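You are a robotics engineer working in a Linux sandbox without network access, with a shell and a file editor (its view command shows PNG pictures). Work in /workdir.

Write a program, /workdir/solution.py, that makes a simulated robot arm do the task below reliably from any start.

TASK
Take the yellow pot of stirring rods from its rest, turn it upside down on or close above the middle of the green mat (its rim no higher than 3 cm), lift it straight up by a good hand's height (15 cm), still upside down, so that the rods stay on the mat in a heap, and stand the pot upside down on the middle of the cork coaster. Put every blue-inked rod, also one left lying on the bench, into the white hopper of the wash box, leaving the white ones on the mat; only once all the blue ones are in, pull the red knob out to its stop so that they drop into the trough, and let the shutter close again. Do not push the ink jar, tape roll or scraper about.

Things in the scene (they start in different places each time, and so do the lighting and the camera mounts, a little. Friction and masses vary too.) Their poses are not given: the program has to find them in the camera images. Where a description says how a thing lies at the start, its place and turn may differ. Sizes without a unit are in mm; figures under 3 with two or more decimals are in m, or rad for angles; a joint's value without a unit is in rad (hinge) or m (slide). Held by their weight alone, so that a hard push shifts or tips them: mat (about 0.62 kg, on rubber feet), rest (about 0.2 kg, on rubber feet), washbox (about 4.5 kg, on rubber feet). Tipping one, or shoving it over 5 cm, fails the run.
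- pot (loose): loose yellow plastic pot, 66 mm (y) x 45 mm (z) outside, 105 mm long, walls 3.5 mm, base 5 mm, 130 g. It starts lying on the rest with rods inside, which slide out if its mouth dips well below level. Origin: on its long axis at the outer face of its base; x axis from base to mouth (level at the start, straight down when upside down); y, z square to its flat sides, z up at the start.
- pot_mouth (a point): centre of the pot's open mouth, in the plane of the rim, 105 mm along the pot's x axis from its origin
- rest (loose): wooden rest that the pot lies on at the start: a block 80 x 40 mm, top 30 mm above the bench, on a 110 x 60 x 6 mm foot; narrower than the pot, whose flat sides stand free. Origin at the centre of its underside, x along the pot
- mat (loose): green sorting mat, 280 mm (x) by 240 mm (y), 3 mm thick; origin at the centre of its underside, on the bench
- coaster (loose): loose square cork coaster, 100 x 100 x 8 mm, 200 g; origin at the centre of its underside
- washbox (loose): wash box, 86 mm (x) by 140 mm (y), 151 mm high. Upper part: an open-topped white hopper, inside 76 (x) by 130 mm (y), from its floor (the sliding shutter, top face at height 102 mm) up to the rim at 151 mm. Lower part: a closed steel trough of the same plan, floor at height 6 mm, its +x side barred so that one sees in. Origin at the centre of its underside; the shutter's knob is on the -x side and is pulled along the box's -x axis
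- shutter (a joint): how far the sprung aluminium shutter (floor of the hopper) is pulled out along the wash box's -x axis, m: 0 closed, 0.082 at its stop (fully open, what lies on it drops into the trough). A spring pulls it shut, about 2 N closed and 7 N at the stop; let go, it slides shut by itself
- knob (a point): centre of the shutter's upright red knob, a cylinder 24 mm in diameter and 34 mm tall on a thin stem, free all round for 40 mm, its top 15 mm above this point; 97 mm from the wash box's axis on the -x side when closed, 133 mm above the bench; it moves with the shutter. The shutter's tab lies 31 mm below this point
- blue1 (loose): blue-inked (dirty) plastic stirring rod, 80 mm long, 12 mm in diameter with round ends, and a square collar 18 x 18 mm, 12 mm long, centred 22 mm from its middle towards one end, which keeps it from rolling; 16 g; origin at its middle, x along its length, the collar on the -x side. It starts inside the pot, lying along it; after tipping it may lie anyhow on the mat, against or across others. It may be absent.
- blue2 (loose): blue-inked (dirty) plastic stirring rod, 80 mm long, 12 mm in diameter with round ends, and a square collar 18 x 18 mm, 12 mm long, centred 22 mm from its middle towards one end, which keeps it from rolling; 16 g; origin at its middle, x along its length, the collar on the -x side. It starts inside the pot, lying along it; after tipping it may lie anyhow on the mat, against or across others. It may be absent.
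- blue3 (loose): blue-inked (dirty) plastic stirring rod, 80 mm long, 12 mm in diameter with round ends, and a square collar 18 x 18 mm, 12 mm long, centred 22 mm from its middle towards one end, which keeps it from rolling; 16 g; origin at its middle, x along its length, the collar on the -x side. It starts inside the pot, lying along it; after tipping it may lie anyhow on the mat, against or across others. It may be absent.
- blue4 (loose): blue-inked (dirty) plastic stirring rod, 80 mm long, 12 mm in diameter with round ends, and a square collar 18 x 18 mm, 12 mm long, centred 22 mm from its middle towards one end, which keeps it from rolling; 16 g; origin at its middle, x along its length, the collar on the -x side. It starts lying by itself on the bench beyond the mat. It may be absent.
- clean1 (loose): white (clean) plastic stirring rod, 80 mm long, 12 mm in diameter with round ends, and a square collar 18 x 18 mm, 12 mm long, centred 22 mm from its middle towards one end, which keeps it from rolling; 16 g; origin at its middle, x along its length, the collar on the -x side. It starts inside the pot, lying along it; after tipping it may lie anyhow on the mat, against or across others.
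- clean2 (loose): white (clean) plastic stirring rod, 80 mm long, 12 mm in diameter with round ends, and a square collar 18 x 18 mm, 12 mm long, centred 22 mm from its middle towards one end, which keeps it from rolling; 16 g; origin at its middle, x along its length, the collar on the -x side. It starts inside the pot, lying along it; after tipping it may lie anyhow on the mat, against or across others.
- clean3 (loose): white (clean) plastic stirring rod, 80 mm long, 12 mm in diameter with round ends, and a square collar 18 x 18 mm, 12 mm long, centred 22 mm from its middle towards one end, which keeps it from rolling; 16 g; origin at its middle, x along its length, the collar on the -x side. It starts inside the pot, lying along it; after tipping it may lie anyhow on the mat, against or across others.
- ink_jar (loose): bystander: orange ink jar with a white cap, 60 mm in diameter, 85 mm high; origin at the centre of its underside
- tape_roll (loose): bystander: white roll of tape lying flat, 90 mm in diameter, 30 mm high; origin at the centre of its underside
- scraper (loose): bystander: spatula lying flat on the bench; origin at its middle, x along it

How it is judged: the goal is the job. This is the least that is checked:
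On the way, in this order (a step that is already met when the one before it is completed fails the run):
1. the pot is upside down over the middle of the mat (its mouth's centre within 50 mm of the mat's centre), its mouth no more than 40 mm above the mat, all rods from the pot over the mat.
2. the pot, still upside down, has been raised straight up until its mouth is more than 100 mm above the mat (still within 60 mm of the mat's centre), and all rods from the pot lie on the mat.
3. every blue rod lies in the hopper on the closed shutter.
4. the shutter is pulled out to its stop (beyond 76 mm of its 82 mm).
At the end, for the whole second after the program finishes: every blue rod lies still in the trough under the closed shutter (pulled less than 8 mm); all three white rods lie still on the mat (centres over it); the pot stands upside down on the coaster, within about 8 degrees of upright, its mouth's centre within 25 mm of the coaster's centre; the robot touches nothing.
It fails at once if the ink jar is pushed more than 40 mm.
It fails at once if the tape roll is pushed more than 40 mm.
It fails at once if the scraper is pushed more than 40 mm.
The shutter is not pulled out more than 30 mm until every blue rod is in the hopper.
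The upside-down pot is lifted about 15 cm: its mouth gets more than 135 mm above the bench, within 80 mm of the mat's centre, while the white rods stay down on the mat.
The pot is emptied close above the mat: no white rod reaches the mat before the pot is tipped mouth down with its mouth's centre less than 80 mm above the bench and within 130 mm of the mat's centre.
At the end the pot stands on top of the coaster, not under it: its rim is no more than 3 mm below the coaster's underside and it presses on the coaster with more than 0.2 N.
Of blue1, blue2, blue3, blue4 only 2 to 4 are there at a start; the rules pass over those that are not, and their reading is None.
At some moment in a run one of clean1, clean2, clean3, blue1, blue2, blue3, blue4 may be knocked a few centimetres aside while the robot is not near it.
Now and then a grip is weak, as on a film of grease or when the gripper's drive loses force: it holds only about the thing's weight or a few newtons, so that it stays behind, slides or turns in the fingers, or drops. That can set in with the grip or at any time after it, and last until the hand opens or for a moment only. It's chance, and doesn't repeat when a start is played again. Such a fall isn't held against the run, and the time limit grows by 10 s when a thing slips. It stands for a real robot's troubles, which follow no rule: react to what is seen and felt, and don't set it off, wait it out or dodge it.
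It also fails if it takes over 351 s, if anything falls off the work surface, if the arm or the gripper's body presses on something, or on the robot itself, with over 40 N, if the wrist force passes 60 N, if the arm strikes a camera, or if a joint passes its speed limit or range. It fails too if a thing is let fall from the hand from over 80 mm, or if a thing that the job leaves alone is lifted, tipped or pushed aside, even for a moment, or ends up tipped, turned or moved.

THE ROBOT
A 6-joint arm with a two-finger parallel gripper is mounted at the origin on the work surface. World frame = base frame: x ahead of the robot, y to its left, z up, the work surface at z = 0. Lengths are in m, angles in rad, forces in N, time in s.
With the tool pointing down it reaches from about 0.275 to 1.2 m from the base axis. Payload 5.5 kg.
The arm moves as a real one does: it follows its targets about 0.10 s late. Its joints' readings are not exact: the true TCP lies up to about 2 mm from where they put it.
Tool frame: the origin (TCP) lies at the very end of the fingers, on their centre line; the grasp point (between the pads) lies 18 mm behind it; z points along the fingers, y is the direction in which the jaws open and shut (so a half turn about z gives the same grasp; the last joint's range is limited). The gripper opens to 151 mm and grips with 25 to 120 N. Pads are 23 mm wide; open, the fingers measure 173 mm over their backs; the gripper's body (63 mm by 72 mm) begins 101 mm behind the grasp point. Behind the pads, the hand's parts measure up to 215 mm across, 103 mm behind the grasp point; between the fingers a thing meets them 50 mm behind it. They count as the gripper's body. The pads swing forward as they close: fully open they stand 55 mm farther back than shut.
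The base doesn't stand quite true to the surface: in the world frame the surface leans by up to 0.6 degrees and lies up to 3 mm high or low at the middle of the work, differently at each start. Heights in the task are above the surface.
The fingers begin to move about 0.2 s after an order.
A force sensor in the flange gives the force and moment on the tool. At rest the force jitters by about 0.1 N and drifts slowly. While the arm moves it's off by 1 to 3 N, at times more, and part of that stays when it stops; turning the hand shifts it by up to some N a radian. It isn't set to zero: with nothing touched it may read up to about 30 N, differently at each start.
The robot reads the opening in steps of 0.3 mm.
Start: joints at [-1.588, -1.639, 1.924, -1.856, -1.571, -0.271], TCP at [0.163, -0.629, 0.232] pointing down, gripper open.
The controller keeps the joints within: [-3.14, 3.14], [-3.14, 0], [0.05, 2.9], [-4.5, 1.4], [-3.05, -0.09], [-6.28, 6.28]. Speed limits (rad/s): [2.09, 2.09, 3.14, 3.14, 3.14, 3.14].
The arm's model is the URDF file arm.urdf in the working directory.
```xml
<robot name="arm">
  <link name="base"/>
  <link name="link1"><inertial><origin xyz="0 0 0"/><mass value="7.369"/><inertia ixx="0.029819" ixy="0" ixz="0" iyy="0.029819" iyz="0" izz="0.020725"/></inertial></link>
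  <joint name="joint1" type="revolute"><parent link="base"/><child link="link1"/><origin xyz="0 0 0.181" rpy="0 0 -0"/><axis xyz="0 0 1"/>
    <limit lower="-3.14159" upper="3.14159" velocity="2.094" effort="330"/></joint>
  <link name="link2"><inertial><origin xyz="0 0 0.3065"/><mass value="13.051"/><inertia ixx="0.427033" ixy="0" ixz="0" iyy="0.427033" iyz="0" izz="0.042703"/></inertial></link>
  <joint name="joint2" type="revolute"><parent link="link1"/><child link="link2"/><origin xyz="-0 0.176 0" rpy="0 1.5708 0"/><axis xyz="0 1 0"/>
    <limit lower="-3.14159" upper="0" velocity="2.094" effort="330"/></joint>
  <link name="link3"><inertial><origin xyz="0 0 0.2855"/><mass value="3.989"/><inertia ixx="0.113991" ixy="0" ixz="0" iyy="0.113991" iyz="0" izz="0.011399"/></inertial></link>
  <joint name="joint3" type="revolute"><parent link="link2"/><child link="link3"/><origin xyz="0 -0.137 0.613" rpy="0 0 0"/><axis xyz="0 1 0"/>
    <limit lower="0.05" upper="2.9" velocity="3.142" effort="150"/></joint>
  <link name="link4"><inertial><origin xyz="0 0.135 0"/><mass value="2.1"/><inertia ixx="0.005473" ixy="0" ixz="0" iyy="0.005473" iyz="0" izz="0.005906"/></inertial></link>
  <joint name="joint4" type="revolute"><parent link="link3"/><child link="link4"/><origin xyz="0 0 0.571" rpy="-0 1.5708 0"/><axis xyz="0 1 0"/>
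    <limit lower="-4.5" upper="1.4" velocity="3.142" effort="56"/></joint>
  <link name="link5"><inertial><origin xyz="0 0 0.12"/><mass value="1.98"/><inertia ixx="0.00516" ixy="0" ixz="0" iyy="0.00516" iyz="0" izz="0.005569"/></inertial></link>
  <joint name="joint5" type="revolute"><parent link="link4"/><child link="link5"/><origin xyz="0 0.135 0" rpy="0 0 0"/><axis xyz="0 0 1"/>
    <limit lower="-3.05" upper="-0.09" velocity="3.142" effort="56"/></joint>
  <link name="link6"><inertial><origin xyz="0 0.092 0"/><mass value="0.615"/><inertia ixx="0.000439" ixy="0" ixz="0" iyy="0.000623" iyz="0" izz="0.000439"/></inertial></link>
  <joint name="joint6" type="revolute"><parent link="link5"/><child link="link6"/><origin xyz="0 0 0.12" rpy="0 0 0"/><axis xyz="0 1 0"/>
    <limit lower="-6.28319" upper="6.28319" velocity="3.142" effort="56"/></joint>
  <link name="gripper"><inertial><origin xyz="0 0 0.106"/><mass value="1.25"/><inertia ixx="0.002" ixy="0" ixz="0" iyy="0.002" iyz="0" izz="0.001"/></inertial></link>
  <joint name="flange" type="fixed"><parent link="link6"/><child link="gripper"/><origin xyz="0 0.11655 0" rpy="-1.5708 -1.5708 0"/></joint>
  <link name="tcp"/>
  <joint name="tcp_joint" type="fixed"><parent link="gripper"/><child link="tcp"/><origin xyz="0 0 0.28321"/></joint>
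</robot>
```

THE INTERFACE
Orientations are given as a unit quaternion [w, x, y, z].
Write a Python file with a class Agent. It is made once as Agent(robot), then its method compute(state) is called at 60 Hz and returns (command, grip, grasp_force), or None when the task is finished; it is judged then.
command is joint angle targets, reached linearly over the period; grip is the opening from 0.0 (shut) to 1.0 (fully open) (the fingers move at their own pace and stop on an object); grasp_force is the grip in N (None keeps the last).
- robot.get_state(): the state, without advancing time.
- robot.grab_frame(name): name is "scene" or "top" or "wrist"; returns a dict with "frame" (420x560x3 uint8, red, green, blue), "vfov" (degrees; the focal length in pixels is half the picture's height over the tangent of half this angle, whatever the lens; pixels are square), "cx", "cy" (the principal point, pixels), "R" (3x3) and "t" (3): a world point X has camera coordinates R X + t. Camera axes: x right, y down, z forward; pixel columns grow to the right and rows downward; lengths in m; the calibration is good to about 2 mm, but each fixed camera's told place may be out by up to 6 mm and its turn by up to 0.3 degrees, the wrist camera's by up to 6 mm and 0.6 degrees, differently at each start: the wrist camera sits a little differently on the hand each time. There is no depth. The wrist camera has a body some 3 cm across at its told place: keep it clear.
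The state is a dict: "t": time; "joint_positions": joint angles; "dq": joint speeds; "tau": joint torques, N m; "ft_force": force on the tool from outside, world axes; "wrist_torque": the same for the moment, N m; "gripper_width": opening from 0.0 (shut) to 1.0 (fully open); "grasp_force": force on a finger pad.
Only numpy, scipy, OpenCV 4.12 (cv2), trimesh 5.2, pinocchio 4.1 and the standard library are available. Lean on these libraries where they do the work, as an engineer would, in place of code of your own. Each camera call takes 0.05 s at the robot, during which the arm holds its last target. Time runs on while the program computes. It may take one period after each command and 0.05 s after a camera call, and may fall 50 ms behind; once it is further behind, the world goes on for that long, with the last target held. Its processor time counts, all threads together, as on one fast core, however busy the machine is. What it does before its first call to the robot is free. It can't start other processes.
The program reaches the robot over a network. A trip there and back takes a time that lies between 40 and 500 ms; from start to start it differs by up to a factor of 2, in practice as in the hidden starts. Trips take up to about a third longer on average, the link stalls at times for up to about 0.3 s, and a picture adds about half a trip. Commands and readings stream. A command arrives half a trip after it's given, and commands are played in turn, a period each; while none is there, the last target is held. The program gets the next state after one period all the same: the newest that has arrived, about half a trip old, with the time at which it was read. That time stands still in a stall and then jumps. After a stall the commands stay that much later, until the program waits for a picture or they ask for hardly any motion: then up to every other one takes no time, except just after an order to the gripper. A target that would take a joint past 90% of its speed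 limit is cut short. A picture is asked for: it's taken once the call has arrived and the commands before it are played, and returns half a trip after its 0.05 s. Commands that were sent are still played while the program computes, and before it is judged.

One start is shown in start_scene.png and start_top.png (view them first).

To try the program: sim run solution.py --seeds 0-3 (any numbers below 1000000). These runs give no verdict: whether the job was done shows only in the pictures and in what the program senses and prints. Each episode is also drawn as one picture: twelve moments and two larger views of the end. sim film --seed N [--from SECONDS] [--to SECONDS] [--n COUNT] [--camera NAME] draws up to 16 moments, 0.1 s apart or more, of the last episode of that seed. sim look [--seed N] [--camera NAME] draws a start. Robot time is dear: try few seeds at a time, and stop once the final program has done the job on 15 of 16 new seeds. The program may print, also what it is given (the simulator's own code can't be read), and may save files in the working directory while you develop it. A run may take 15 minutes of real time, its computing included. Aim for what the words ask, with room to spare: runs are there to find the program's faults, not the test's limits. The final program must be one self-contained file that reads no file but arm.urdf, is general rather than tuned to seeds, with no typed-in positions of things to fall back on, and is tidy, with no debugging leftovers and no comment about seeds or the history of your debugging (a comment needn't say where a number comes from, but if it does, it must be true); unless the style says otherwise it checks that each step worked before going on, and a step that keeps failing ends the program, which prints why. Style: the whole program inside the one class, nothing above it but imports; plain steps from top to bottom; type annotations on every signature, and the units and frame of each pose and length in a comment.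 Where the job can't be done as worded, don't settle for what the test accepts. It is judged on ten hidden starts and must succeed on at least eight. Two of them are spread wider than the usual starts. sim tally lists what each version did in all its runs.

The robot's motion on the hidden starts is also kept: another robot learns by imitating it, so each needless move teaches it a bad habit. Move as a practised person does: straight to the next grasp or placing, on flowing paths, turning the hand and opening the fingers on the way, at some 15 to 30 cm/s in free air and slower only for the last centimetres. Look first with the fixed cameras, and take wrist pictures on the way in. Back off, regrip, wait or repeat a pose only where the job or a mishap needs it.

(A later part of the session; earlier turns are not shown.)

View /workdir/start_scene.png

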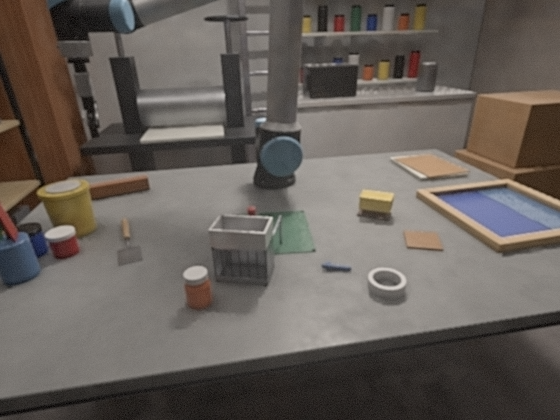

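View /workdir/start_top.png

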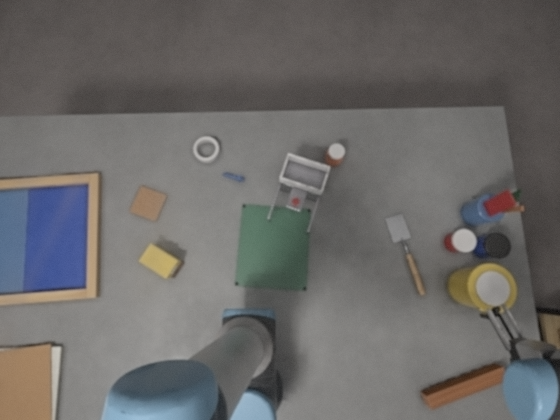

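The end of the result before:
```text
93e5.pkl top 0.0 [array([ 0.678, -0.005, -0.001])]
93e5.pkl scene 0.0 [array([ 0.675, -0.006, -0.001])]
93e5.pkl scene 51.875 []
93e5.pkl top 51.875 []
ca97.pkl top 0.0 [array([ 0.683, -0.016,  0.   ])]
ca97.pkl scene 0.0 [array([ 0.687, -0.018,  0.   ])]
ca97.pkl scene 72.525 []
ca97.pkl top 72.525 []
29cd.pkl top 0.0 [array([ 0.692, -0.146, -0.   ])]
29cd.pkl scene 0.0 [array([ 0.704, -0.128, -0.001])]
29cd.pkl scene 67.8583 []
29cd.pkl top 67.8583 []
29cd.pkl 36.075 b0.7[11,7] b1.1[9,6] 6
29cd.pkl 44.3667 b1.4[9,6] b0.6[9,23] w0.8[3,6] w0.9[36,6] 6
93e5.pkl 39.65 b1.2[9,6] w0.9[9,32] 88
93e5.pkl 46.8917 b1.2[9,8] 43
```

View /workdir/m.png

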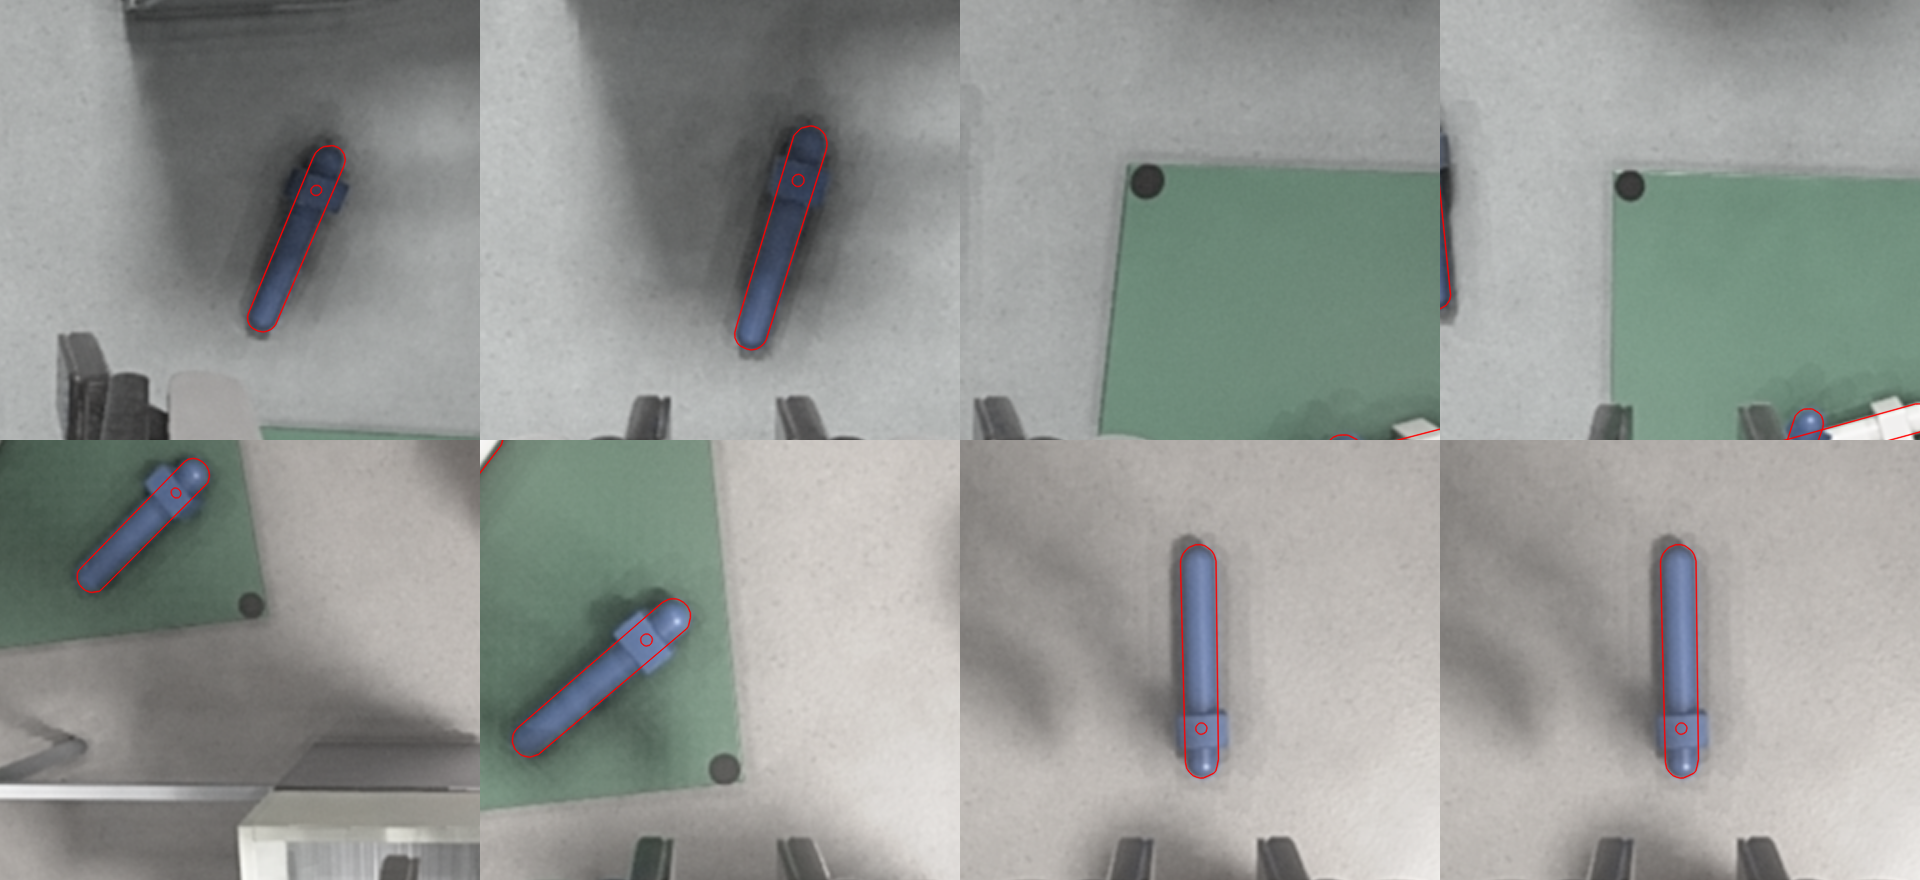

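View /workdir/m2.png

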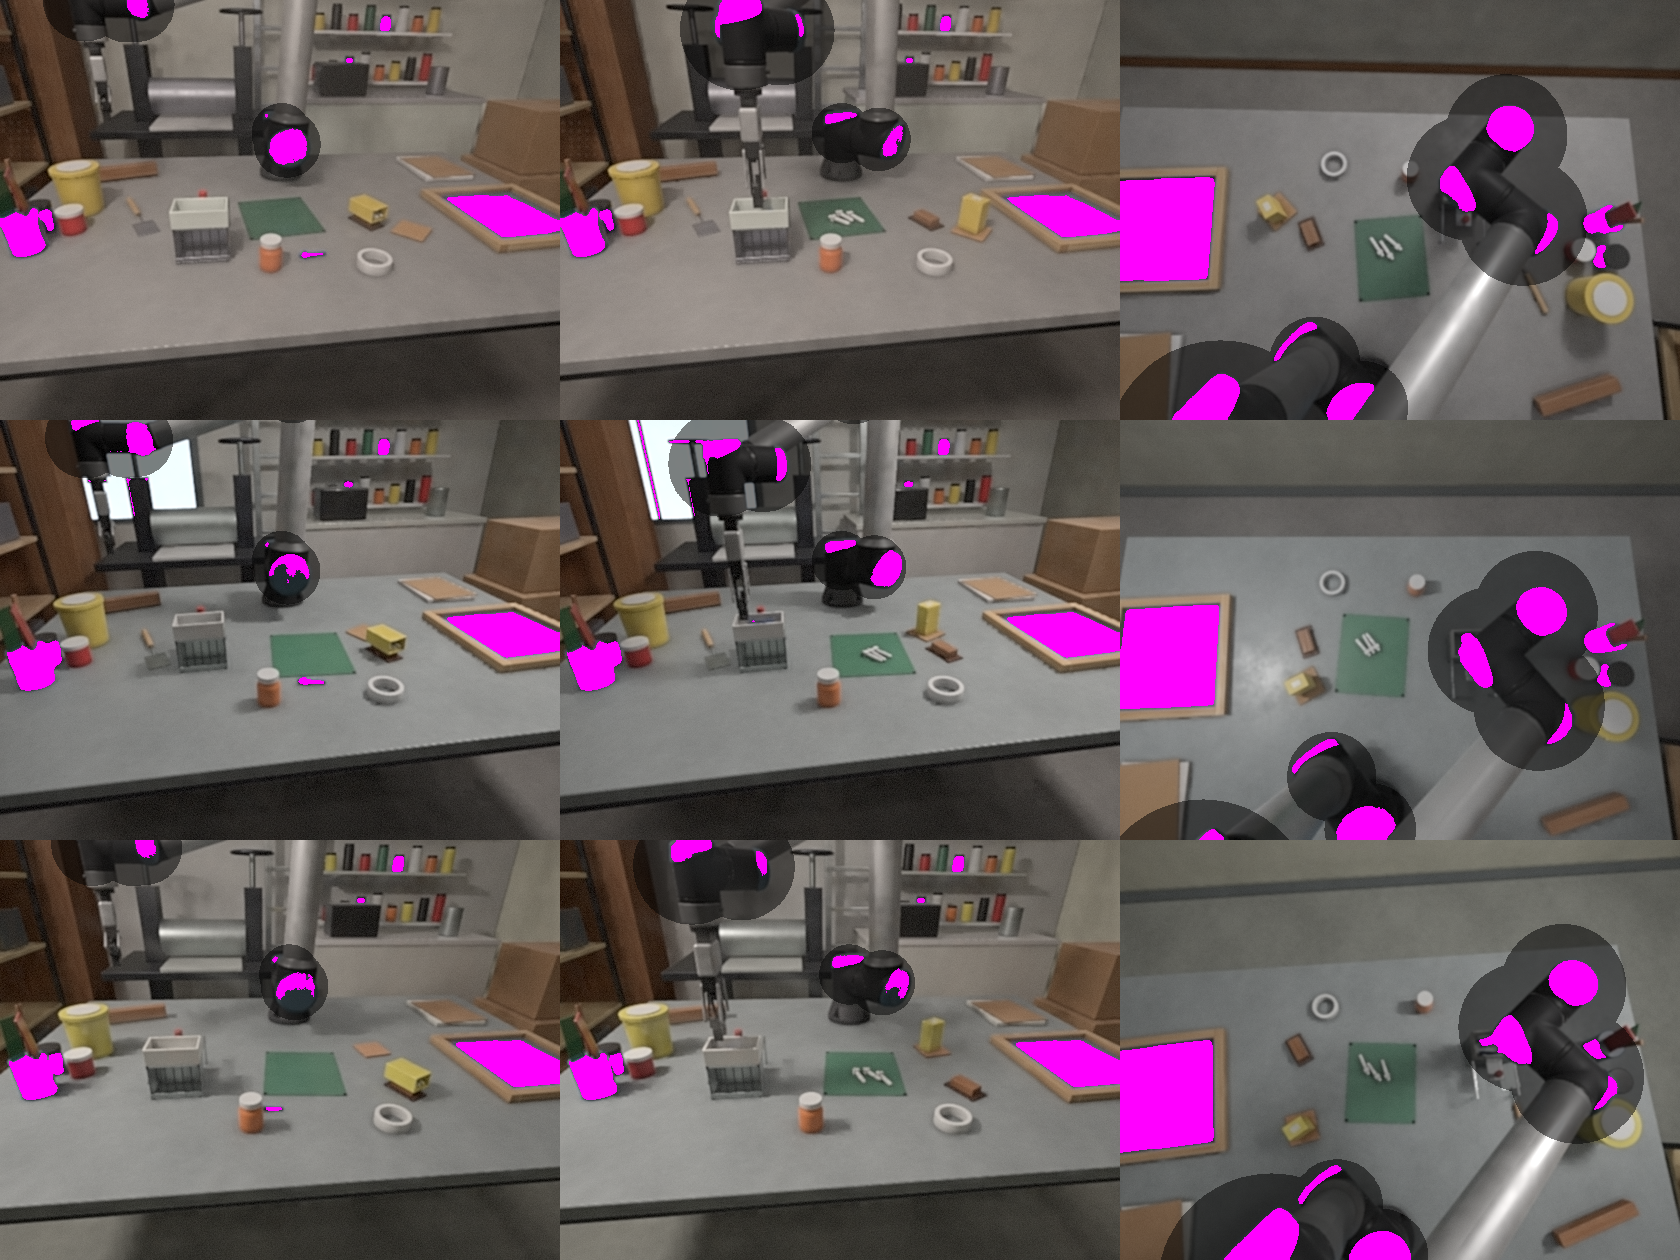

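```bash
cd /workdir && cp -r dev dev_bak && cat > dev/p_rods.py <<'E'
    # ------------------------------------------------------------------ the rods

    def put_blue_rods_in_hopper(self) -> Step:
        """Visit every site with rods, until no camera sees a blue one outside the hopper."""
        heap = self.places["mat"][:3, 3] + 0.035 * self.heading(self.heap_yaw)
        self.rod_sites.insert(0, self.site(heap, self.heap_yaw))
        for _ in range(self.MOST_ROD_VISITS):
            for camera in ("top", "scene"):
                if not self.rod_sites:
                    self.rod_sites = [site for site in self.blue_patches(self.look(camera))
                                      if not self.is_among(site, self.empty_sites, 0.04)]
            if not self.rod_sites:
                self.require(self.in_hopper > 0, "no blue rod was found")
                return
            yield from self.visit(self.rod_sites.pop(0))
        raise self.Failure("the blue rods keep getting away")

    def visit(self, site: SimpleNamespace) -> Step:
        """Look at a site and take one rod from it to where it belongs."""
        rods = yield from self.inspect(site)
        misplaced = [rod for rod in rods if rod.colour == "blue" or self.is_off_mat(rod)]
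        wanted = [rod for rod in misplaced if rod.near]
        if not wanted:
            self.empty_sites.append(site)
            further = [self.site_of(rod, rods) for rod in misplaced]
            self.rod_sites += [other for other in further
                               if not self.is_among(other, self.rod_sites + self.empty_sites, 0.05)]
            return
        grasp = self.plan_grasp(wanted, rods)
        if grasp is None:
            yield from self.loosen(wanted[0], rods)
            self.rod_sites.insert(0, self.site_of(wanted[0], rods))
            return
        staying = [rod for rod in rods if rod is not grasp.rod]
        seen = [self.site_of(rod, rods) for rod in wanted]
        self.rod_sites = ([self.site_of(rod, staying) for rod in wanted if rod is not grasp.rod]
                          + [old for old in self.rod_sites if not self.is_among(old, seen, 0.05)])
        try:
            yield from self.pick_up(grasp)
            if grasp.rod.colour == "blue":
                yield from self.drop_in_hopper(grasp)
            else:
                yield from self.lay_on_mat(grasp, staying)
        except self.Slip:
            self.report(f"the {grasp.rod.colour} rod is not held; looking for it")
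            yield from self.open_fingers(grasp.opening)
            self.note_lost_rod(grasp)

    def note_lost_rod(self, grasp: SimpleNamespace) -> None:
        """Plan to look for a rod below where it was lost, or beside the hopper if that is there."""
        self.failed_grasps.append(grasp.pose)
        self.empty_sites = []
        self.way_out = [(self.shifted(self.pose, max(grasp.above + 0.015 - self.pose[2], 0)), 0.15)]
        way_back = np.linspace(self.lost_at, grasp.pose[:3], 40) * [1, 1, 0]
        gaps = self.box_distance(self.local("box", way_back), self.HOPPER)
        self.in_hopper += int(gaps[0] < 0.01)
        place = way_back[np.minimum(gaps, 0.05).argmax()] + grasp.rod.ends.mean(0) - grasp.pose[:3]
        self.rod_sites.insert(0, self.site(place, self.pose[3]))

    def site(self, place: np.ndarray, yaw: float) -> SimpleNamespace:
        """The site under a place (m) where rods lie along `yaw`; on the mat, others may be near."""
        return SimpleNamespace(place=np.r_[place[:2], self.floor_height(place)], yaw=yaw,
                               crowded=self.inside_mat(place) > 0)

    def site_of(self, rod: SimpleNamespace, others: Rods) -> SimpleNamespace:
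        """The site of a rod that has been seen among others."""
        site = self.site(rod.ends.mean(0), self.yaw_of(rod.ends[1] - rod.ends[0]))
        site.crowded = self.gap_between(rod, others) < 0.035
        return site

    @staticmethod
    def is_among(site: SimpleNamespace, sites: Sequence[SimpleNamespace], within: float) -> bool:
        """Whether a site is `within` some distance (m) of one of `sites`."""
        return any(np.linalg.norm(site.place - other.place) < within for other in sites)

    def is_off_mat(self, rod: SimpleNamespace) -> bool:
        """Whether a clearly seen rod has its middle on the mat's very edge or just beyond it."""
        return rod.score > 0.9 and -0.06 < self.inside_mat(self.rod_points(rod.ends, [0])[0]) < 0.006

    def gap_between(self, rod: SimpleNamespace, others: Rods) -> float:
        """The least level distance (m) between a rod's axis and the axes of the other rods."""
        axis = self.rod_balls(rod.ends)[0][:, :2]
        return min((cdist(axis, self.rod_balls(other.ends)[0][:, :2]).min()
                    for other in others if other is not rod), default=np.inf)

    def viewing_pose(self, place: np.ndarray, yaw: float, aside: float, up: float) -> np.ndarray:
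        """A hand pose with the wrist camera over a place: `aside` of it and at least `up` (m)."""
        offset = 0.055 * self.heading(yaw) + aside * self.heading(yaw + np.pi / 2) + up * self.UP
        pose = np.r_[place + offset, yaw, 0.0]
        while self.clearance(pose, self.ROD_OPENING) < 0.018:
            pose = self.shifted(pose, 0.015)
        return pose

    def inspect(self, site: SimpleNamespace) -> Step:
        """Come in over a site and give the rods there, seen from two places if they are crowded."""
        yaw, place = self.nearest_angle(site.yaw, self.pose[3], np.pi), site.place
        side = 1 if (self.pose[:3] - place) @ self.heading(yaw + np.pi / 2) > 0 else -1
        beside, views = self.viewing_pose(place, yaw, side * 0.1, 0.11), []
        if site.crowded:
            yield from self.travel(beside, self.ROD_OPENING)
            views.append((yield from self.glance()))
            blue = self.spots(views[0], self.tint(views[0], self.BLUE) > 0.25) - place
            blue = blue[np.linalg.norm(blue, axis=1) < 0.1]
            if len(blue):
                place = place + np.median(blue @ self.heading(yaw)) * self.heading(yaw)
        yield from self.travel(self.viewing_pose(place, yaw, 0.0, 0.07), self.ROD_OPENING)
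        views.append((yield from self.glance()))
        self.sight_mat_dots(views[-1])
        views[0].camera = views[0].told @ self.camera_error["wrist"]
        rods = self.find_rods(views, place)
        gaps = [self.gap_between(rod, rods) for rod in rods if rod.colour == "blue" and rod.near]
        if not site.crowded and gaps and max(gaps) < 0.025:
            yield from self.travel(beside, self.ROD_OPENING)
            rods = self.find_rods([(yield from self.glance()), *views], place)
        return rods

    def grasps_on(self, rod: SimpleNamespace, rods: Rods,
                  clutter: np.ndarray) -> list[SimpleNamespace]:
        """The ways to grip a rod from above, clear of other rods and of `clutter` points (m).

        The fingers come straight down on its sides or on its two ends where there is room.
        Otherwise they come down beyond one end and slide along it, pushing its neighbours away.
        """
        def lowest_tip(place: np.ndarray, yaw: float, half_span: float, margin: float) -> float:
            """World z (m) to which fingertips that reach `half_span` (m) aside can come down."""
            axes = np.c_[self.heading(yaw), self.heading(yaw + np.pi / 2)]
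            beyond = np.abs((centres - place) @ axes) - [self.PAD_WIDTH / 2, half_span]
            apart = np.linalg.norm(np.maximum(beyond, 0), axis=1)
            under = apart < radii + margin
            tops = centres[under, 2] + np.sqrt((radii[under] + margin) ** 2 - apart[under] ** 2)
            return np.max(tops, initial=rod.floor + 0.0025)

        def add(cost: float, place: np.ndarray, yaw: float, tip: float, width: float, play: float,
                margin: float, entry: np.ndarray | None = None, lean: float = 0.0) -> None:
            """Note a grasp at `place` on the rod's axis, with the fingertips down to `tip` (m)."""
            yaw = self.nearest_angle(yaw, self.pose[3], np.pi)
            pads = np.array([0, 0, tip - place[2] - self.setback(width)])
            pose = self.hand_pose(pads, place, yaw, lean)
            failures = sum(np.hypot(*(old - pose)[:2]) < 0.006 for old in self.failed_grasps)
            cost += 0.5 * abs(yaw - self.pose[3]) + 3 * failures + 4 * covered + doubt
            grasps.append(SimpleNamespace(
                rod=rod, cost=cost, width=width, opening=width + play, margin=min(margin, play / 2),
                pose=pose, entry=pose if entry is None else np.r_[entry[:2], pose[2:]], above=above))

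        balls = [self.rod_balls(other.ends) for other in rods if other is not rod]
        centres = np.vstack([clutter] + [centres for centres, _ in balls])
        radii = np.concatenate([np.full(len(clutter), 0.005)] + [radii for _, radii in balls])
        axis = self.rod_balls(rod.ends)[0]
        apart = cdist(centres[:, :2], axis[:, :2])
        covered = np.any((apart < 0.008) & (centres[:, 2:] > axis[:, 2] + 0.005))
        above = np.max((centres[:, 2] + radii)[apart.min(1) < 0.06], initial=axis[:, 2].max() + 0.01)
        doubt = 5 * max(1.1 - rod.score, 0)
        yaw, grasps = self.yaw_of(rod.ends[1] - rod.ends[0]), []
        collar = 0.018 if rod.ends[0, 2] < rod.floor + 0.0105 else 0.022  # it may lie on an edge

        stations = np.array([-41, -33, -26, -19, -12, -2, 5, 13, 21, 29, 36]) / 1000
        for along, place in zip(stations, self.rod_points(rod.ends, stations)):
            width = collar if -0.04 < along < -0.004 else 0.012
            for turn, spare, margin in product((0, 0.25, -0.25), (0.012, 0.007, 0.004),
                                               (0.004, 0.0015)):
                play = spare + 0.027 * abs(turn)
                tip = lowest_tip(place, yaw + turn, (width + play) / 2 + 0.011, margin)
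                depth = min(place[2] - tip, 0.012)
                if depth > 0.0028:
                    cost = (50 * abs(along + 0.002) + 4 * abs(turn) + 200 * max(0.005 - depth, 0)
                            + 0.006 / min(margin, spare / 2))
                    add(cost, place, yaw + turn, place[2] - depth, width, play, margin)

        middle = self.rod_points(rod.ends, [0])[0]
        tip = lowest_tip(middle, yaw + np.pi / 2, 0.057, 0.002)
        if tip < rod.ends[:, 2].min() - 0.003 and np.ptp(rod.ends[:, 2]) < 0.008:
            for lean in (0, 0.25, -0.25):  # the hand can lean away from a wall beside the rod
                add(8 + 4 * abs(lean), middle, yaw + np.pi / 2, tip + 0.004 * abs(lean), 0.08,
                    0.012, 0.002, lean=lean)

        for (along, width), far in product(((-0.028, collar), (0.024, 0.012)), (0.057, 0.068, 0.08)):
            place, entry = self.rod_points(rod.ends, [along, np.sign(along) * far])
            tip = max(place[2] - 0.006, lowest_tip(entry, yaw, width / 2 + 0.014, 0.003))
            if lowest_tip(place, yaw, 0.0, 0.0) <= tip < place[2] - 0.0028:
                add(8 + 20 * along + 40 * far, place, yaw, tip, width, 0.006, 0.003, entry)
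        return grasps

    def plan_grasp(self, wanted: Rods, rods: Rods) -> SimpleNamespace | None:
        """The cheapest grasp on one of the wanted rods for which the hand has room.

        Clutter may be mere glare, so as a last resort the fingers feel their way down through it.
        """
        best, lowest = None, np.inf
        for clutter, sure in ((self.clutter, True), (self.clutter[:0], False)):
            grasps = [grasp for rod in wanted if rod.score > 0
                      for grasp in self.grasps_on(rod, rods, clutter)]
            for grasp in sorted(grasps, key=attrgetter("cost")):
                if grasp.cost >= lowest:
                    break
                poses = (grasp.pose, grasp.entry, self.shifted(grasp.entry, 0.03))
                gap = min(self.clearance(pose, grasp.opening) for pose in poses)
                cost = grasp.cost + 1000 * max(0.012 - gap, 0)
                if gap > 0.002 and cost < lowest and self.reach(poses):
                    best, lowest = grasp, cost
            if best is not None:
                best.margin *= sure
                break
        return best

    def loosen(self, rod: SimpleNamespace, rods: Rods) -> Step:
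        """Push a rod that cannot be gripped, and what lies in the way, with the shut fingers."""
        taken = np.vstack([self.clutter] + [self.rod_balls(other.ends)[0] for other in rods])
        inward = self.places["mat"][:3, 3] - rod.ends.mean(0)
        pushes, costs = [], []
        for end, yaw, run_up in product(rod.ends, np.radians(range(0, 360, 20)), (0.03, 0.05, 0.07)):
            way, hand_yaw = self.heading(yaw), self.nearest_angle(yaw, self.pose[3], np.pi / 2)
            start, stop = (np.r_[(end + far * way)[:2], rod.floor + 0.005, hand_yaw, 0.0]
                           for far in (-run_up, 0.005))
            gap = min(self.clearance(pose, 0.0) for pose in (start, stop, self.shifted(start, 0.05)))
            if (gap > 0.004 and cdist([start[:2]], taken[:, :2]).min() > 0.027
                    and self.distance_to_things(end + 0.045 * way) > 0.01):
                pushes.append((start, stop, way, run_up))
                costs.append(run_up - 0.3 * inward @ way + 0.5 * abs(way @ (end - rod.ends.mean(0))))
        self.require(pushes, "a rod lies where the fingers cannot get at it")
        self.report("no blue rod here can be gripped; pushing one free")
        start, stop, way, run_up = pushes[int(np.argmin(costs))]
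        over, low = self.shifted(start, 0.045), self.shifted(start, 0.012)
        yield from self.travel(over, 0.0, [(low, 0.08)])
        if not (yield from self.creep(start, 0.8, self.UP, 3.0)):
            yield from self.creep(stop, run_up / 0.025, -way, 5.0)
        self.way_out = [(self.shifted(self.pose, 0.05), 0.15)]

    def pick_up(self, grasp: SimpleNamespace) -> Step:
        """Bring the fingers round a rod and grip it; raise Slip if they do not get just that rod.

        Among other rods the last part of the way down is felt.
        """
        self.grip, self.lost_at, down = grasp.opening, grasp.pose[:3], grasp.entry
        over = np.r_[down[:2], grasp.above + 0.004, down[3:]]
        legs = [*self.route(self.pose, self.shifted(over, 0.012), grasp.opening, 0.008), (over, 0.1)]
        if grasp.margin >= 0.003 and down[2] < grasp.rod.floor + 0.004:
            yield from self.move([*legs, (down, 0.06)], 0.3)
        else:
            feel = self.shifted(down, 0.005) if grasp.margin >= 0.003 else over
            yield from self.move([*legs, (feel, 0.06)], 0.3)
            yield from self.creep(down, (feel - down)[2] / 0.015, self.UP, 3.0)
            if self.pose[2] > down[2] + 0.004:
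                raise self.Slip
        if grasp.entry is not grasp.pose:
            yield from self.move([(np.r_[grasp.pose[:2], self.pose[2:]], 0.04)], 0.2)
        if grasp.width < 0.03:
            yield from self.take_hold(0.006, 0.0205)
        else:  # wide jaws swing forward as they close, so they must not close far on nothing
            yield from self.take_hold(0.071, 0.085, 0.066)
        tool = self.hand_placement(self.pose)
        self.rod_in_hand = self.apply(np.linalg.inv(tool), grasp.rod.ends)
        self.load = self.rod_balls(self.rod_in_hand)[0]

    def measure_rod_in_hand(self, view: SimpleNamespace) -> None:
        """If the blue rod has swung down between the pads, count that as part of the load too."""
        pads = np.array([0.0, 0.0, self.load[np.abs(self.load[:, 0]).argmin(), 2]])
        swings = np.radians(range(0, 91, 10)) * -np.sign(self.load[:, 0].mean())
        rods = np.array([self.apply(self.placement(pads, [0, swing, 0]), self.rod_in_hand - pads)
                         for swing in swings])
        view.layers = np.dstack([view.rgb, self.rod_colours(view)["blue"]])
        scores = self.rod_match(view, self.apply(view.tool, rods)) - 0.25 * np.abs(swings)
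        self.load = np.vstack([self.load, self.rod_balls(rods[scores.argmax()])[0]])

    def rod_pose(self, place: np.ndarray, yaw: float) -> np.ndarray:
        """The hand pose at `yaw` with the rod's middle over `place` (m) and nothing lower."""
        lowest = max(self.load[:, 2].max() + 0.007, -self.setback(self.held_width))
        return self.hand_pose(np.r_[self.load[:, :2].mean(0), lowest], place, yaw, 0.0)

    def hopper_pose(self, height: float) -> np.ndarray:
        """The hand pose that holds the rod along the hopper, `height` (m) above the bench."""
        by_its_ends, box = self.held_width > 0.03, self.places["box"]
        yaw = self.nearest_angle(self.yaw_of(box[:3, 0 if by_its_ends else 1]), self.pose[3], np.pi)
        aside = 0.007 * (-1) ** self.in_hopper
        return self.rod_pose(self.apply(box, np.array([aside, 0.0, height])), yaw)

    def drop_in_hopper(self, grasp: SimpleNamespace) -> Step:
        """Lift the rod clear of the heap, carry it over the hopper and let it go inside."""
        lifted = self.shifted(self.pose, grasp.above - grasp.rod.floor + 0.015)
        over = self.hopper_pose(self.HOPPER[1, 2] + 0.03)
        yield from self.move([(lifted, 0.12), *self.route(lifted, over, self.held_width)])
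        view = yield from self.glance()
        if not self.box_measured:
            self.measure_wash_box(view)
        self.measure_rod_in_hand(view)
        height = self.SHUTTER_TOP + (0.018, 0.03, 0.045)[min(self.in_hopper, 2)]
        yield from self.move([(self.hopper_pose(height), 0.15)], 0.3)
        self.in_hopper += 1
        yield from self.open_fingers(self.held_width + 0.01)
        self.way_out = [(np.r_[self.pose[:2], over[2], self.pose[3:]], 0.2)]

    def lay_on_mat(self, grasp: SimpleNamespace, others: Rods) -> Step:
        """Put a white rod that has strayed down on the nearest free part of the mat."""
        grid = self.grid(np.linspace(-0.07, 0.07, 8), np.linspace(-0.07, 0.07, 8), 0.007)
        places = self.apply(self.places["mat"], grid.reshape(-1, 3))
        poses, costs = [self.rod_pose(place, self.pose[3]) for place in places], []
        for pose in poses:
            laid = SimpleNamespace(ends=self.apply(self.hand_placement(pose), self.rod_in_hand))
            room = min(self.gap_between(laid, others), self.clearance(pose, grasp.opening) + 0.02)
            costs.append(np.linalg.norm((pose - self.pose)[:2]) - 20 * min(room, 0.045))
        down = poses[int(np.argmin(costs))]
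        lifted, over = self.shifted(self.pose, 0.045), self.shifted(down, 0.045)
        yield from self.move([(lifted, 0.12), *self.route(lifted, over, self.held_width),
                              (self.shifted(down, 0.012), 0.08)])
        yield from self.creep(down, 0.8, self.UP, 3.0)
        yield from self.open_fingers(self.held_width + 0.01)
        self.way_out = [(over, 0.2)]

E
cat > dev/p_shut.py <<'E'
    # ------------------------------------------------------------------ the wash box

    def work_shutter(self) -> Step:
        """Pull the knob to its stop, lead it back, and see that the hopper is empty and shut."""
        for _ in range(self.MOST_TRIES):
            at_knob = self.knob_pose(0.002)  # so as never to press the shut shutter in
            yield from self.travel(self.shifted(at_knob, 0.045), 0.042, [(at_knob, 0.12)])
            try:
                at_stop = yield from self.pull_knob()
            except self.Slip:
                at_stop = False
            yield from self.open_fingers(0.042)
            away = at_knob + np.r_[0.04 * self.heading(at_knob[3]) + 0.075 * self.UP, 0.0, 0.0]
            yield from self.move([(self.shifted(self.pose, 0.045), 0.2), (away, 0.2)])
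            view = yield from self.glance()
            before = self.apply(self.places["box"], self.KNOB)
            self.measure_wash_box(view)
            shut = np.linalg.norm(self.apply(self.places["box"], self.KNOB) - before) < 0.006
            if at_stop and shut and not self.blue_in_hopper(view):
                return
            self.report("the hopper is not seen empty and shut; pulling again")
        raise self.Failure("the shutter does not empty the hopper")

    def pull_knob(self) -> Step:
        """Grip the knob, draw it out and lead it back; give whether its stop was felt."""
        yield from self.take_hold(0.018, 0.028)
        yield from self.move([(self.knob_pose(self.SHUTTER_TRAVEL - 0.0015), 0.12)])
        beyond, inward = self.knob_pose(self.SHUTTER_TRAVEL + 0.0085), self.places["box"][:3, 0]
        at_stop = yield from self.creep(beyond, 2.2, inward, 2.0)
        yield from self.wait(0.3)
        at_stop = at_stop and abs(self.opening() - self.held_width) < 0.003
        yield from self.move([(self.knob_pose(0.006), 0.12)])
        return at_stop

    def knob_pose(self, pulled: float) -> np.ndarray:
        """The hand pose with the jaws fore and aft of the knob, the shutter `pulled` out (m)."""
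        yaw = self.nearest_angle(self.yaw_of(self.places["box"][:3, 1]), self.pose[3], np.pi)
        knob = self.apply(self.places["box"], self.KNOB - [pulled, 0, 0])
        return self.hand_pose(np.array([0, 0, -0.013]), knob, yaw, 0.0)

    def measure_wash_box(self, view: SimpleNamespace) -> None:
        """Place the wash box from a wrist view of its knob and of the hopper's rim."""
        knob = self.KNOB + self.cylinder(0.012, -0.019, 0.015)
        box, share = self.fit(view, self.tint(view, self.RED), knob, self.places["box"],
                              [0.008, 0.008, 1e-4, 1e-4, 1e-4, 1e-4], 20)
        self.require(share > 0.3, "the wrist camera does not see the knob")
        loop = np.array([[1, 1], [1, -1], [-1, -1], [-1, 1]])
        rim = np.vstack([loop * self.HOPPER[1, :2], loop[::-1] * (self.HOPPER[1, :2] - 0.005)])
        rim = np.c_[rim, np.full(8, self.HOPPER[1, 2])] - self.KNOB
        edges = np.c_[np.arange(8), [1, 2, 3, 0, 5, 6, 7, 4]]
        at_knob, share = self.fit(view, self.whiteness(view), rim, box @ self.placement(self.KNOB),
                                  [3e-4, 3e-4, 3e-4, 1e-4, 1e-4, 0.03], 6, edges)
        self.places["box"] = at_knob @ self.placement(-self.KNOB) if share > 0.3 else box
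        self.box_measured = True

    def blue_in_hopper(self, view: SimpleNamespace) -> bool:
        """Whether a wrist view shows a blue rod on the shutter."""
        grid = self.grid(np.linspace(-0.034, 0.034, 20), np.linspace(-0.06, 0.06, 35),
                         self.SHUTTER_TOP + 0.008)
        pixels = self.project(view, self.apply(self.places["box"], grid))
        return np.mean(self.sample(self.rod_colours(view)["blue"], pixels) > 0.5) > 0.015

E
cat > dev/p_rodsee.py <<'E'
    # ------------------------------------------------------------------ seeing rods

    def blue_patches(self, view: SimpleNamespace) -> list[SimpleNamespace]:
        """Sites at which a fixed camera sees what may be a blue rod outside the wash box."""
        masked = self.silhouette(view, [self.apply(self.places["box"], self.corners(self.HOPPER))])
        self.paint(view, masked, self.arm_caps(view.joints), 0.125)
        sites = []
        for patch in self.patches(view, self.BLUE, 0.14, 0.008):
            site = self.site(patch.place, patch.yaw)
            if (0.03 < patch.size[0] < 0.15 and 3e-4 < patch.area < 0.006
                    and self.inside_mat(site.place) > -0.3
                    and np.hypot(*site.place[:2]) > self.ARM_ZONE
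                    and not self.sample(masked, self.project(view, patch.place[None, None])).any()):
                sites.append(site)
        return sites

    def find_rods(self, views: Views, around: np.ndarray) -> Rods:
        """The rods round a place (m), from one or two wrist views of them lying still.

        Blue spots that fit no rod are given as a rod with no score; white ones become clutter.
        """
        solids = [self.apply(self.places["box"], self.corners(part)) for part in self.WASH_BOX]
        solids += [self.apply(self.places[name], self.cylinder(radius, 0.0, height))
                   for name, radius, height in self.BYSTANDERS]
        rods, left, colours = [], {}, [self.rod_colours(view) for view in views]
        spent = [self.silhouette(view, solids) for view in views]  # pixels that are accounted for
        for colour, most in (("blue", 4), ("white", 3)):
            for view, evidence, mask in zip(views, colours, spent):
                view.layers = np.dstack([view.rgb, evidence[colour] * (1 - mask)])
            for _ in range(most):
                rod = self.next_rod(views, colour, self.rod_guesses(views[-1], around), rods)
                if rod is None:
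                    break
                rods.append(rod)
                centres, radii = self.rod_balls(rod.ends)
                for view, mask in zip(views, spent):
                    self.paint(view, mask, centres, radii + 0.001)
                    view.layers[mask > 0, 3] = 0
            left[colour] = self.spots(views[-1], views[-1].layers[..., 3] > 0.5)
        self.clutter = left["white"][self.inside_mat(left["white"]) > 0.005]
        blue = left["blue"][np.linalg.norm(left["blue"] - around, axis=1) < 0.06]
        if len(blue) >= 8:
            middle = np.median(blue, 0)
            ends = middle + np.outer([-0.028, 0.028], np.linalg.svd(blue - middle, False)[2][0])
            rods.append(SimpleNamespace(colour="blue", ends=ends, score=0.0,
                                        floor=self.floor_height(middle)))
        for rod in rods:
            rod.near = np.hypot(*(rod.ends.mean(0) - around)[:2]) < 0.075
        return rods

    def rod_colours(self, view: SimpleNamespace) -> dict[str, np.ndarray]:
        """For each colour of rod: 1 where a pixel has it, 0 if it may hide such a rod, else -1."""
        red, green, blue = cv2.split(view.rgb)
        _, saturation, value = cv2.split(view.hsv)
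        blueness = np.clip((blue - np.maximum(green, 1.15 * red)) / (value + 20) / 0.07 - 0.5, 0, 1)
        blueness = cv2.morphologyEx(blueness, cv2.MORPH_CLOSE, np.ones((5, 5)))  # fills highlights
        # A white rod is less green than the mat round it, glare or not, or brighter than the bench.
        greenness = (green - (red + blue) / 2) / (value + 20)
        mat = cv2.resize(greenness, None, fx=0.25, fy=0.25, interpolation=cv2.INTER_AREA)
        mat = cv2.erode(cv2.dilate(mat, np.ones((23, 23))), np.ones((25, 25)))
        mat = cv2.resize(mat, value.shape[::-1])
        bench = cv2.resize(cv2.medianBlur(np.uint8(value[::4, ::4]), 17), value.shape[::-1])
        on_mat = (np.clip(3 - 5 * greenness / np.maximum(mat, 0.01), 0, 1)
                  * np.clip(value / 20 - 3, 0, 1))
        on_bench = (np.clip(8 * value / (bench + np.float32(1)) - 8.8, 0, 1)
                    * np.clip(3 - saturation / 0.08, 0, 1))
        whiteness = np.where(mat > 0.055, on_mat, on_bench) * (1 - blueness)
        seen, other = 1 - view.hidden, 1 - np.minimum(blueness + whiteness, 1)
        return {"blue": np.float32(seen * (blueness - other)),
                "white": np.float32(seen * (whiteness - other))}

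    def rod_guesses(self, view: SimpleNamespace, around: np.ndarray) -> np.ndarray:
        """Rough ends of rods that lie flat round a place (m): stripes in the view's evidence."""
        evidence, responses = np.ascontiguousarray(view.layers[..., 3]), []
        if cv2.erode(evidence, np.ones((3, 3))).clip(0).sum() < 60:
            return np.zeros((0, 2, 3))
        frames = [self.placement(around + 0.012 * self.UP, [0, 0, yaw])
                  for yaw in np.radians(np.arange(0, 180, 7.5))]
        cells = np.float32([[0, 0], [120, 0], [0, 120], [120, 120]])  # of a plan, 2.5 mm to a cell
        for frame in frames:
            pixels = self.project(view, self.apply(frame, np.c_[cells - 60, [0] * 4] * 0.0025))
            warp = cv2.getPerspectiveTransform(np.float32(pixels), cells)
            plan = cv2.warpPerspective(evidence, warp, (121, 121))
            responses.append(1.5 * cv2.blur(plan, (31, 3)) - 0.8 * cv2.blur(plan.clip(0), (31, 9)))
        responses = np.array(responses)
        highest = np.array([cv2.dilate(response, np.ones((3, 7))) for response in responses])
        highest[1:-1] = np.maximum(highest[1:-1], np.maximum(highest[2:], highest[:-2]))
        peaks = (responses == highest) & (responses > 0.15)
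        guesses = [self.apply(frames[turn], np.array([column - 60, row - 60, 0]) * 0.0025)
                   + way * np.outer(self.ROD_ENDS, frames[turn][:3, 0])
                   for turn, row, column in np.argwhere(peaks)[np.argsort(-responses[peaks])[:60]]
                   for way in (1, -1)]
        return np.reshape(guesses, (-1, 2, 3))

    def next_rod(self, views: Views, colour: str, guesses: np.ndarray,
                 found: Rods) -> SimpleNamespace | None:
        """The best rod among some guesses, if any is convincing; white on grey needs more proof."""
        if not len(guesses):
            return None
        middles, taken = guesses.mean(1), np.array([rod.ends for rod in found])
        doubts = 0.6 * (colour == "white") * (self.inside_mat(middles) < 0.008)
        scores = self.rod_match(views[-1], guesses) - doubts
        for _ in range(2):
            first = scores.argmax()
            if scores[first] < 0.2:
                break
            ends, score = self.best_rod(views, guesses[np.argsort(-scores)[:4]],
                                        self.floor_height(middles[first]), taken)
            if score - doubts[first] > 0.45:
                return SimpleNamespace(colour=colour, ends=ends, score=score,
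                                       floor=self.floor_height(ends).max())
            scores[np.linalg.norm(middles - middles[first], axis=1) < 0.02] = 0
        return None

    def best_rod(self, views: Views, guesses: np.ndarray, floor: float,
                 taken: np.ndarray) -> tuple[np.ndarray, float]:
        """The best ends to be made of some guesses, in the last view and then in depth too."""
        rods, _ = self.refine_rods(views, guesses, None, taken, [3, 2, 1.2])
        (rod,), _ = self.refine_rods(views, rods[:1], None, taken, [2, 1, 0.5, 0.5])
        heights = np.array(list(product(np.arange(0, 0.032, 0.0025), repeat=2)))
        rises, eye = floor + self.ROD_AT_REST + heights - rod[:, 2], views[-1].camera[:3, 3]
        rods = rod + rises[..., None] * (eye - rod) / (eye - rod)[:, 2:]
        rods, scores = self.rate_rods(views, rods, floor, taken)
        starts = rods[[0, *np.argsort(-scores)[:2]]]
        rods, _ = self.refine_rods(views, starts, floor, taken, [1.5, 1, 0.7])
        rods, scores = self.refine_rods(views, rods[:1], floor, taken, np.geomspace(1, 0.3, 5))
        return rods[0], scores[0]

    def refine_rods(self, views: Views, rods: np.ndarray, floor: float | None, taken: np.ndarray,
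                    steps: Sequence[float]) -> tuple[np.ndarray, np.ndarray]:
        """Rods' ends and scores, best first, after a random search in some `steps` (mm)."""
        random, eye, each = np.random.default_rng(0), views[-1].camera[:3, 3], np.arange(len(rods))
        for step in np.divide(steps, 1000):
            shifts = random.normal(size=(40, 1, 2, 3)) * (random.random((40, 1, 2, 3)) < 0.5) * step
            shifts[::3, :, 1], shifts[0] = shifts[::3, :, 0], 0
            sights = (eye - rods) / (eye - rods)[..., 2:] * (floor is not None)
            tries = rods + shifts * [1, 1, 0] + 3 * shifts[..., 2:] * sights
            tries, scores = self.rate_rods(views, tries.reshape(-1, 2, 3), floor, taken)
            best = scores.reshape(40, -1).argmax(0) * len(rods) + each
            rods, scores = tries[best], scores[best]
        order = np.argsort(-scores)
        return rods[order], scores[order]

    def rate_rods(self, views: Views, rods: np.ndarray, floor: float | None,
                  taken: np.ndarray) -> tuple[np.ndarray, np.ndarray]:
        """Rods' ends and scores for fitting the views, lying low and keeping out of `taken` rods.

        Without a `floor` (world z, m) their depth is still open, so their length may be off too.
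        """
        ways = rods[:, 1:] - rods[:, :1]
        stretch = np.linalg.norm(ways, axis=2, keepdims=True) / np.ptp(self.ROD_ENDS)
        if floor is None:
            return rods, self.rod_match(views[-1], rods) - 6 * (stretch.ravel() - 1) ** 2
        rods = rods.mean(1, keepdims=True) + ways / stretch * [[-0.5], [0.5]]
        raised = rods[..., 2] - floor - self.ROD_AT_REST
        scores = np.mean([self.rod_match(view, rods) for view in views], 0)
        scores -= np.maximum(2 * raised, -40 * raised).mean(1)
        if len(taken):
            along = np.linspace(-0.034, 0.034, 12)
            radii = np.where(np.abs(along - self.ROD_ENDS[0]) < 0.003, 0.0085, 0.0055)
            apart = cdist(*(self.rod_points(ends, along).reshape(-1, 3) for ends in (rods, taken)))
            overlap = radii[:, None, None] + radii - apart.reshape(len(rods), 12, -1, 12)
            scores -= 40 * np.maximum(overlap.max((1, 2, 3)), 0)
        return rods, scores

    def rod_match(self, view: SimpleNamespace, rods: np.ndarray) -> np.ndarray:
        """How well rods' ends fit a view whose `layers` are red, green, blue and the evidence."""
        shaft = np.array([-0.032, -0.009, -0.002, 0.005, 0.012, 0.019, 0.026, 0.033])
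        caps, side = np.array([-0.8, 0.0, 0.8]), np.pi / 2
        # The outline, with the collar last: places along the axis (m) and outward directions.
        along = np.r_[shaft, shaft, [0.034] * 3, [-0.034] * 3, [-0.025, -0.019] * 2]
        angle = np.r_[[side] * 8, [-side] * 8, caps, caps + np.pi, [side] * 2, [-side] * 2]
        axis = self.rod_points(rods, along)
        pixels = self.project(view, axis)
        scale = view.focal / ((axis - view.camera[:3, 3]) @ view.camera[:3, 2])
        way = pixels[:, 7] - pixels[:, 0]
        angle = angle + np.arctan2(way[:, 1], way[:, 0])[:, None]
        outward = np.stack([np.cos(angle), np.sin(angle)], -1) * scale[..., None]
        radii = np.array([[0.003], [0.0053], [0.0067], [0.0085]])  # m: two inside, two outside
        values = self.sample(view.layers, pixels[:, :, None] + outward[:, :, None] * radii)
        inside, outside = values[:, :-4, 0, 3], np.maximum(values[:, :-4, 3, 3], 0)
        contrast = np.linalg.norm(values[:, :-4, 1, :3] - values[:, :-4, 2, :3], axis=-1)
        edge = np.maximum(inside, 0) * contrast / (contrast + 40)
        body = 0.5 * inside + np.minimum(inside, 0) + 1.5 * edge - 0.2 * outside
        return body.mean(1) + 0.12 * values[:, -4:, 2:, 3].mean((1, 2))

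    def rod_points(self, rods: np.ndarray, along: Sequence[float]) -> np.ndarray:
        """Points (m) on the axes of rods given by their ends, `along` (m) from their middles."""
        part = (np.asarray(along) - self.ROD_ENDS[0]) / np.ptp(self.ROD_ENDS)
        return rods[..., :1, :] + part[:, None] * (rods[..., 1:, :] - rods[..., :1, :])

    def rod_balls(self, ends: np.ndarray) -> tuple[np.ndarray, np.ndarray]:
        """Centres and radii (m) of balls that fill a rod and its collar."""
        along = np.linspace(-0.034, 0.034, 18)
        at_collar = np.abs(along - self.ROD_ENDS[0]) < 0.003
        return self.rod_points(ends, along), np.where(at_collar, 0.0115, 0.006)

E
sed -n '/def adjust_mat/,/def unpacked/p' dev/p_main.py; sed -n '/def unpacked/,+3p' dev/p_main.py
```

```text
    def adjust_mat_and_camera(self) -> None:
        """Fit the mat, and so the bench, and the wrist camera's mount to all dots seen so far."""
        def unpacked(values: np.ndarray) -> tuple[np.ndarray, np.ndarray]:
        def unpacked(values: np.ndarray) -> tuple[np.ndarray, np.ndarray]:
            mat_shift, mat_turn, mount_shift, mount_turn = (values * spread).reshape(4, 3)
            mount = pivot @ self.placement(mount_shift, mount_turn) @ np.linalg.inv(pivot)
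            return level @ self.placement(mat_shift, mat_turn), self.error_by_fingers @ mount
```

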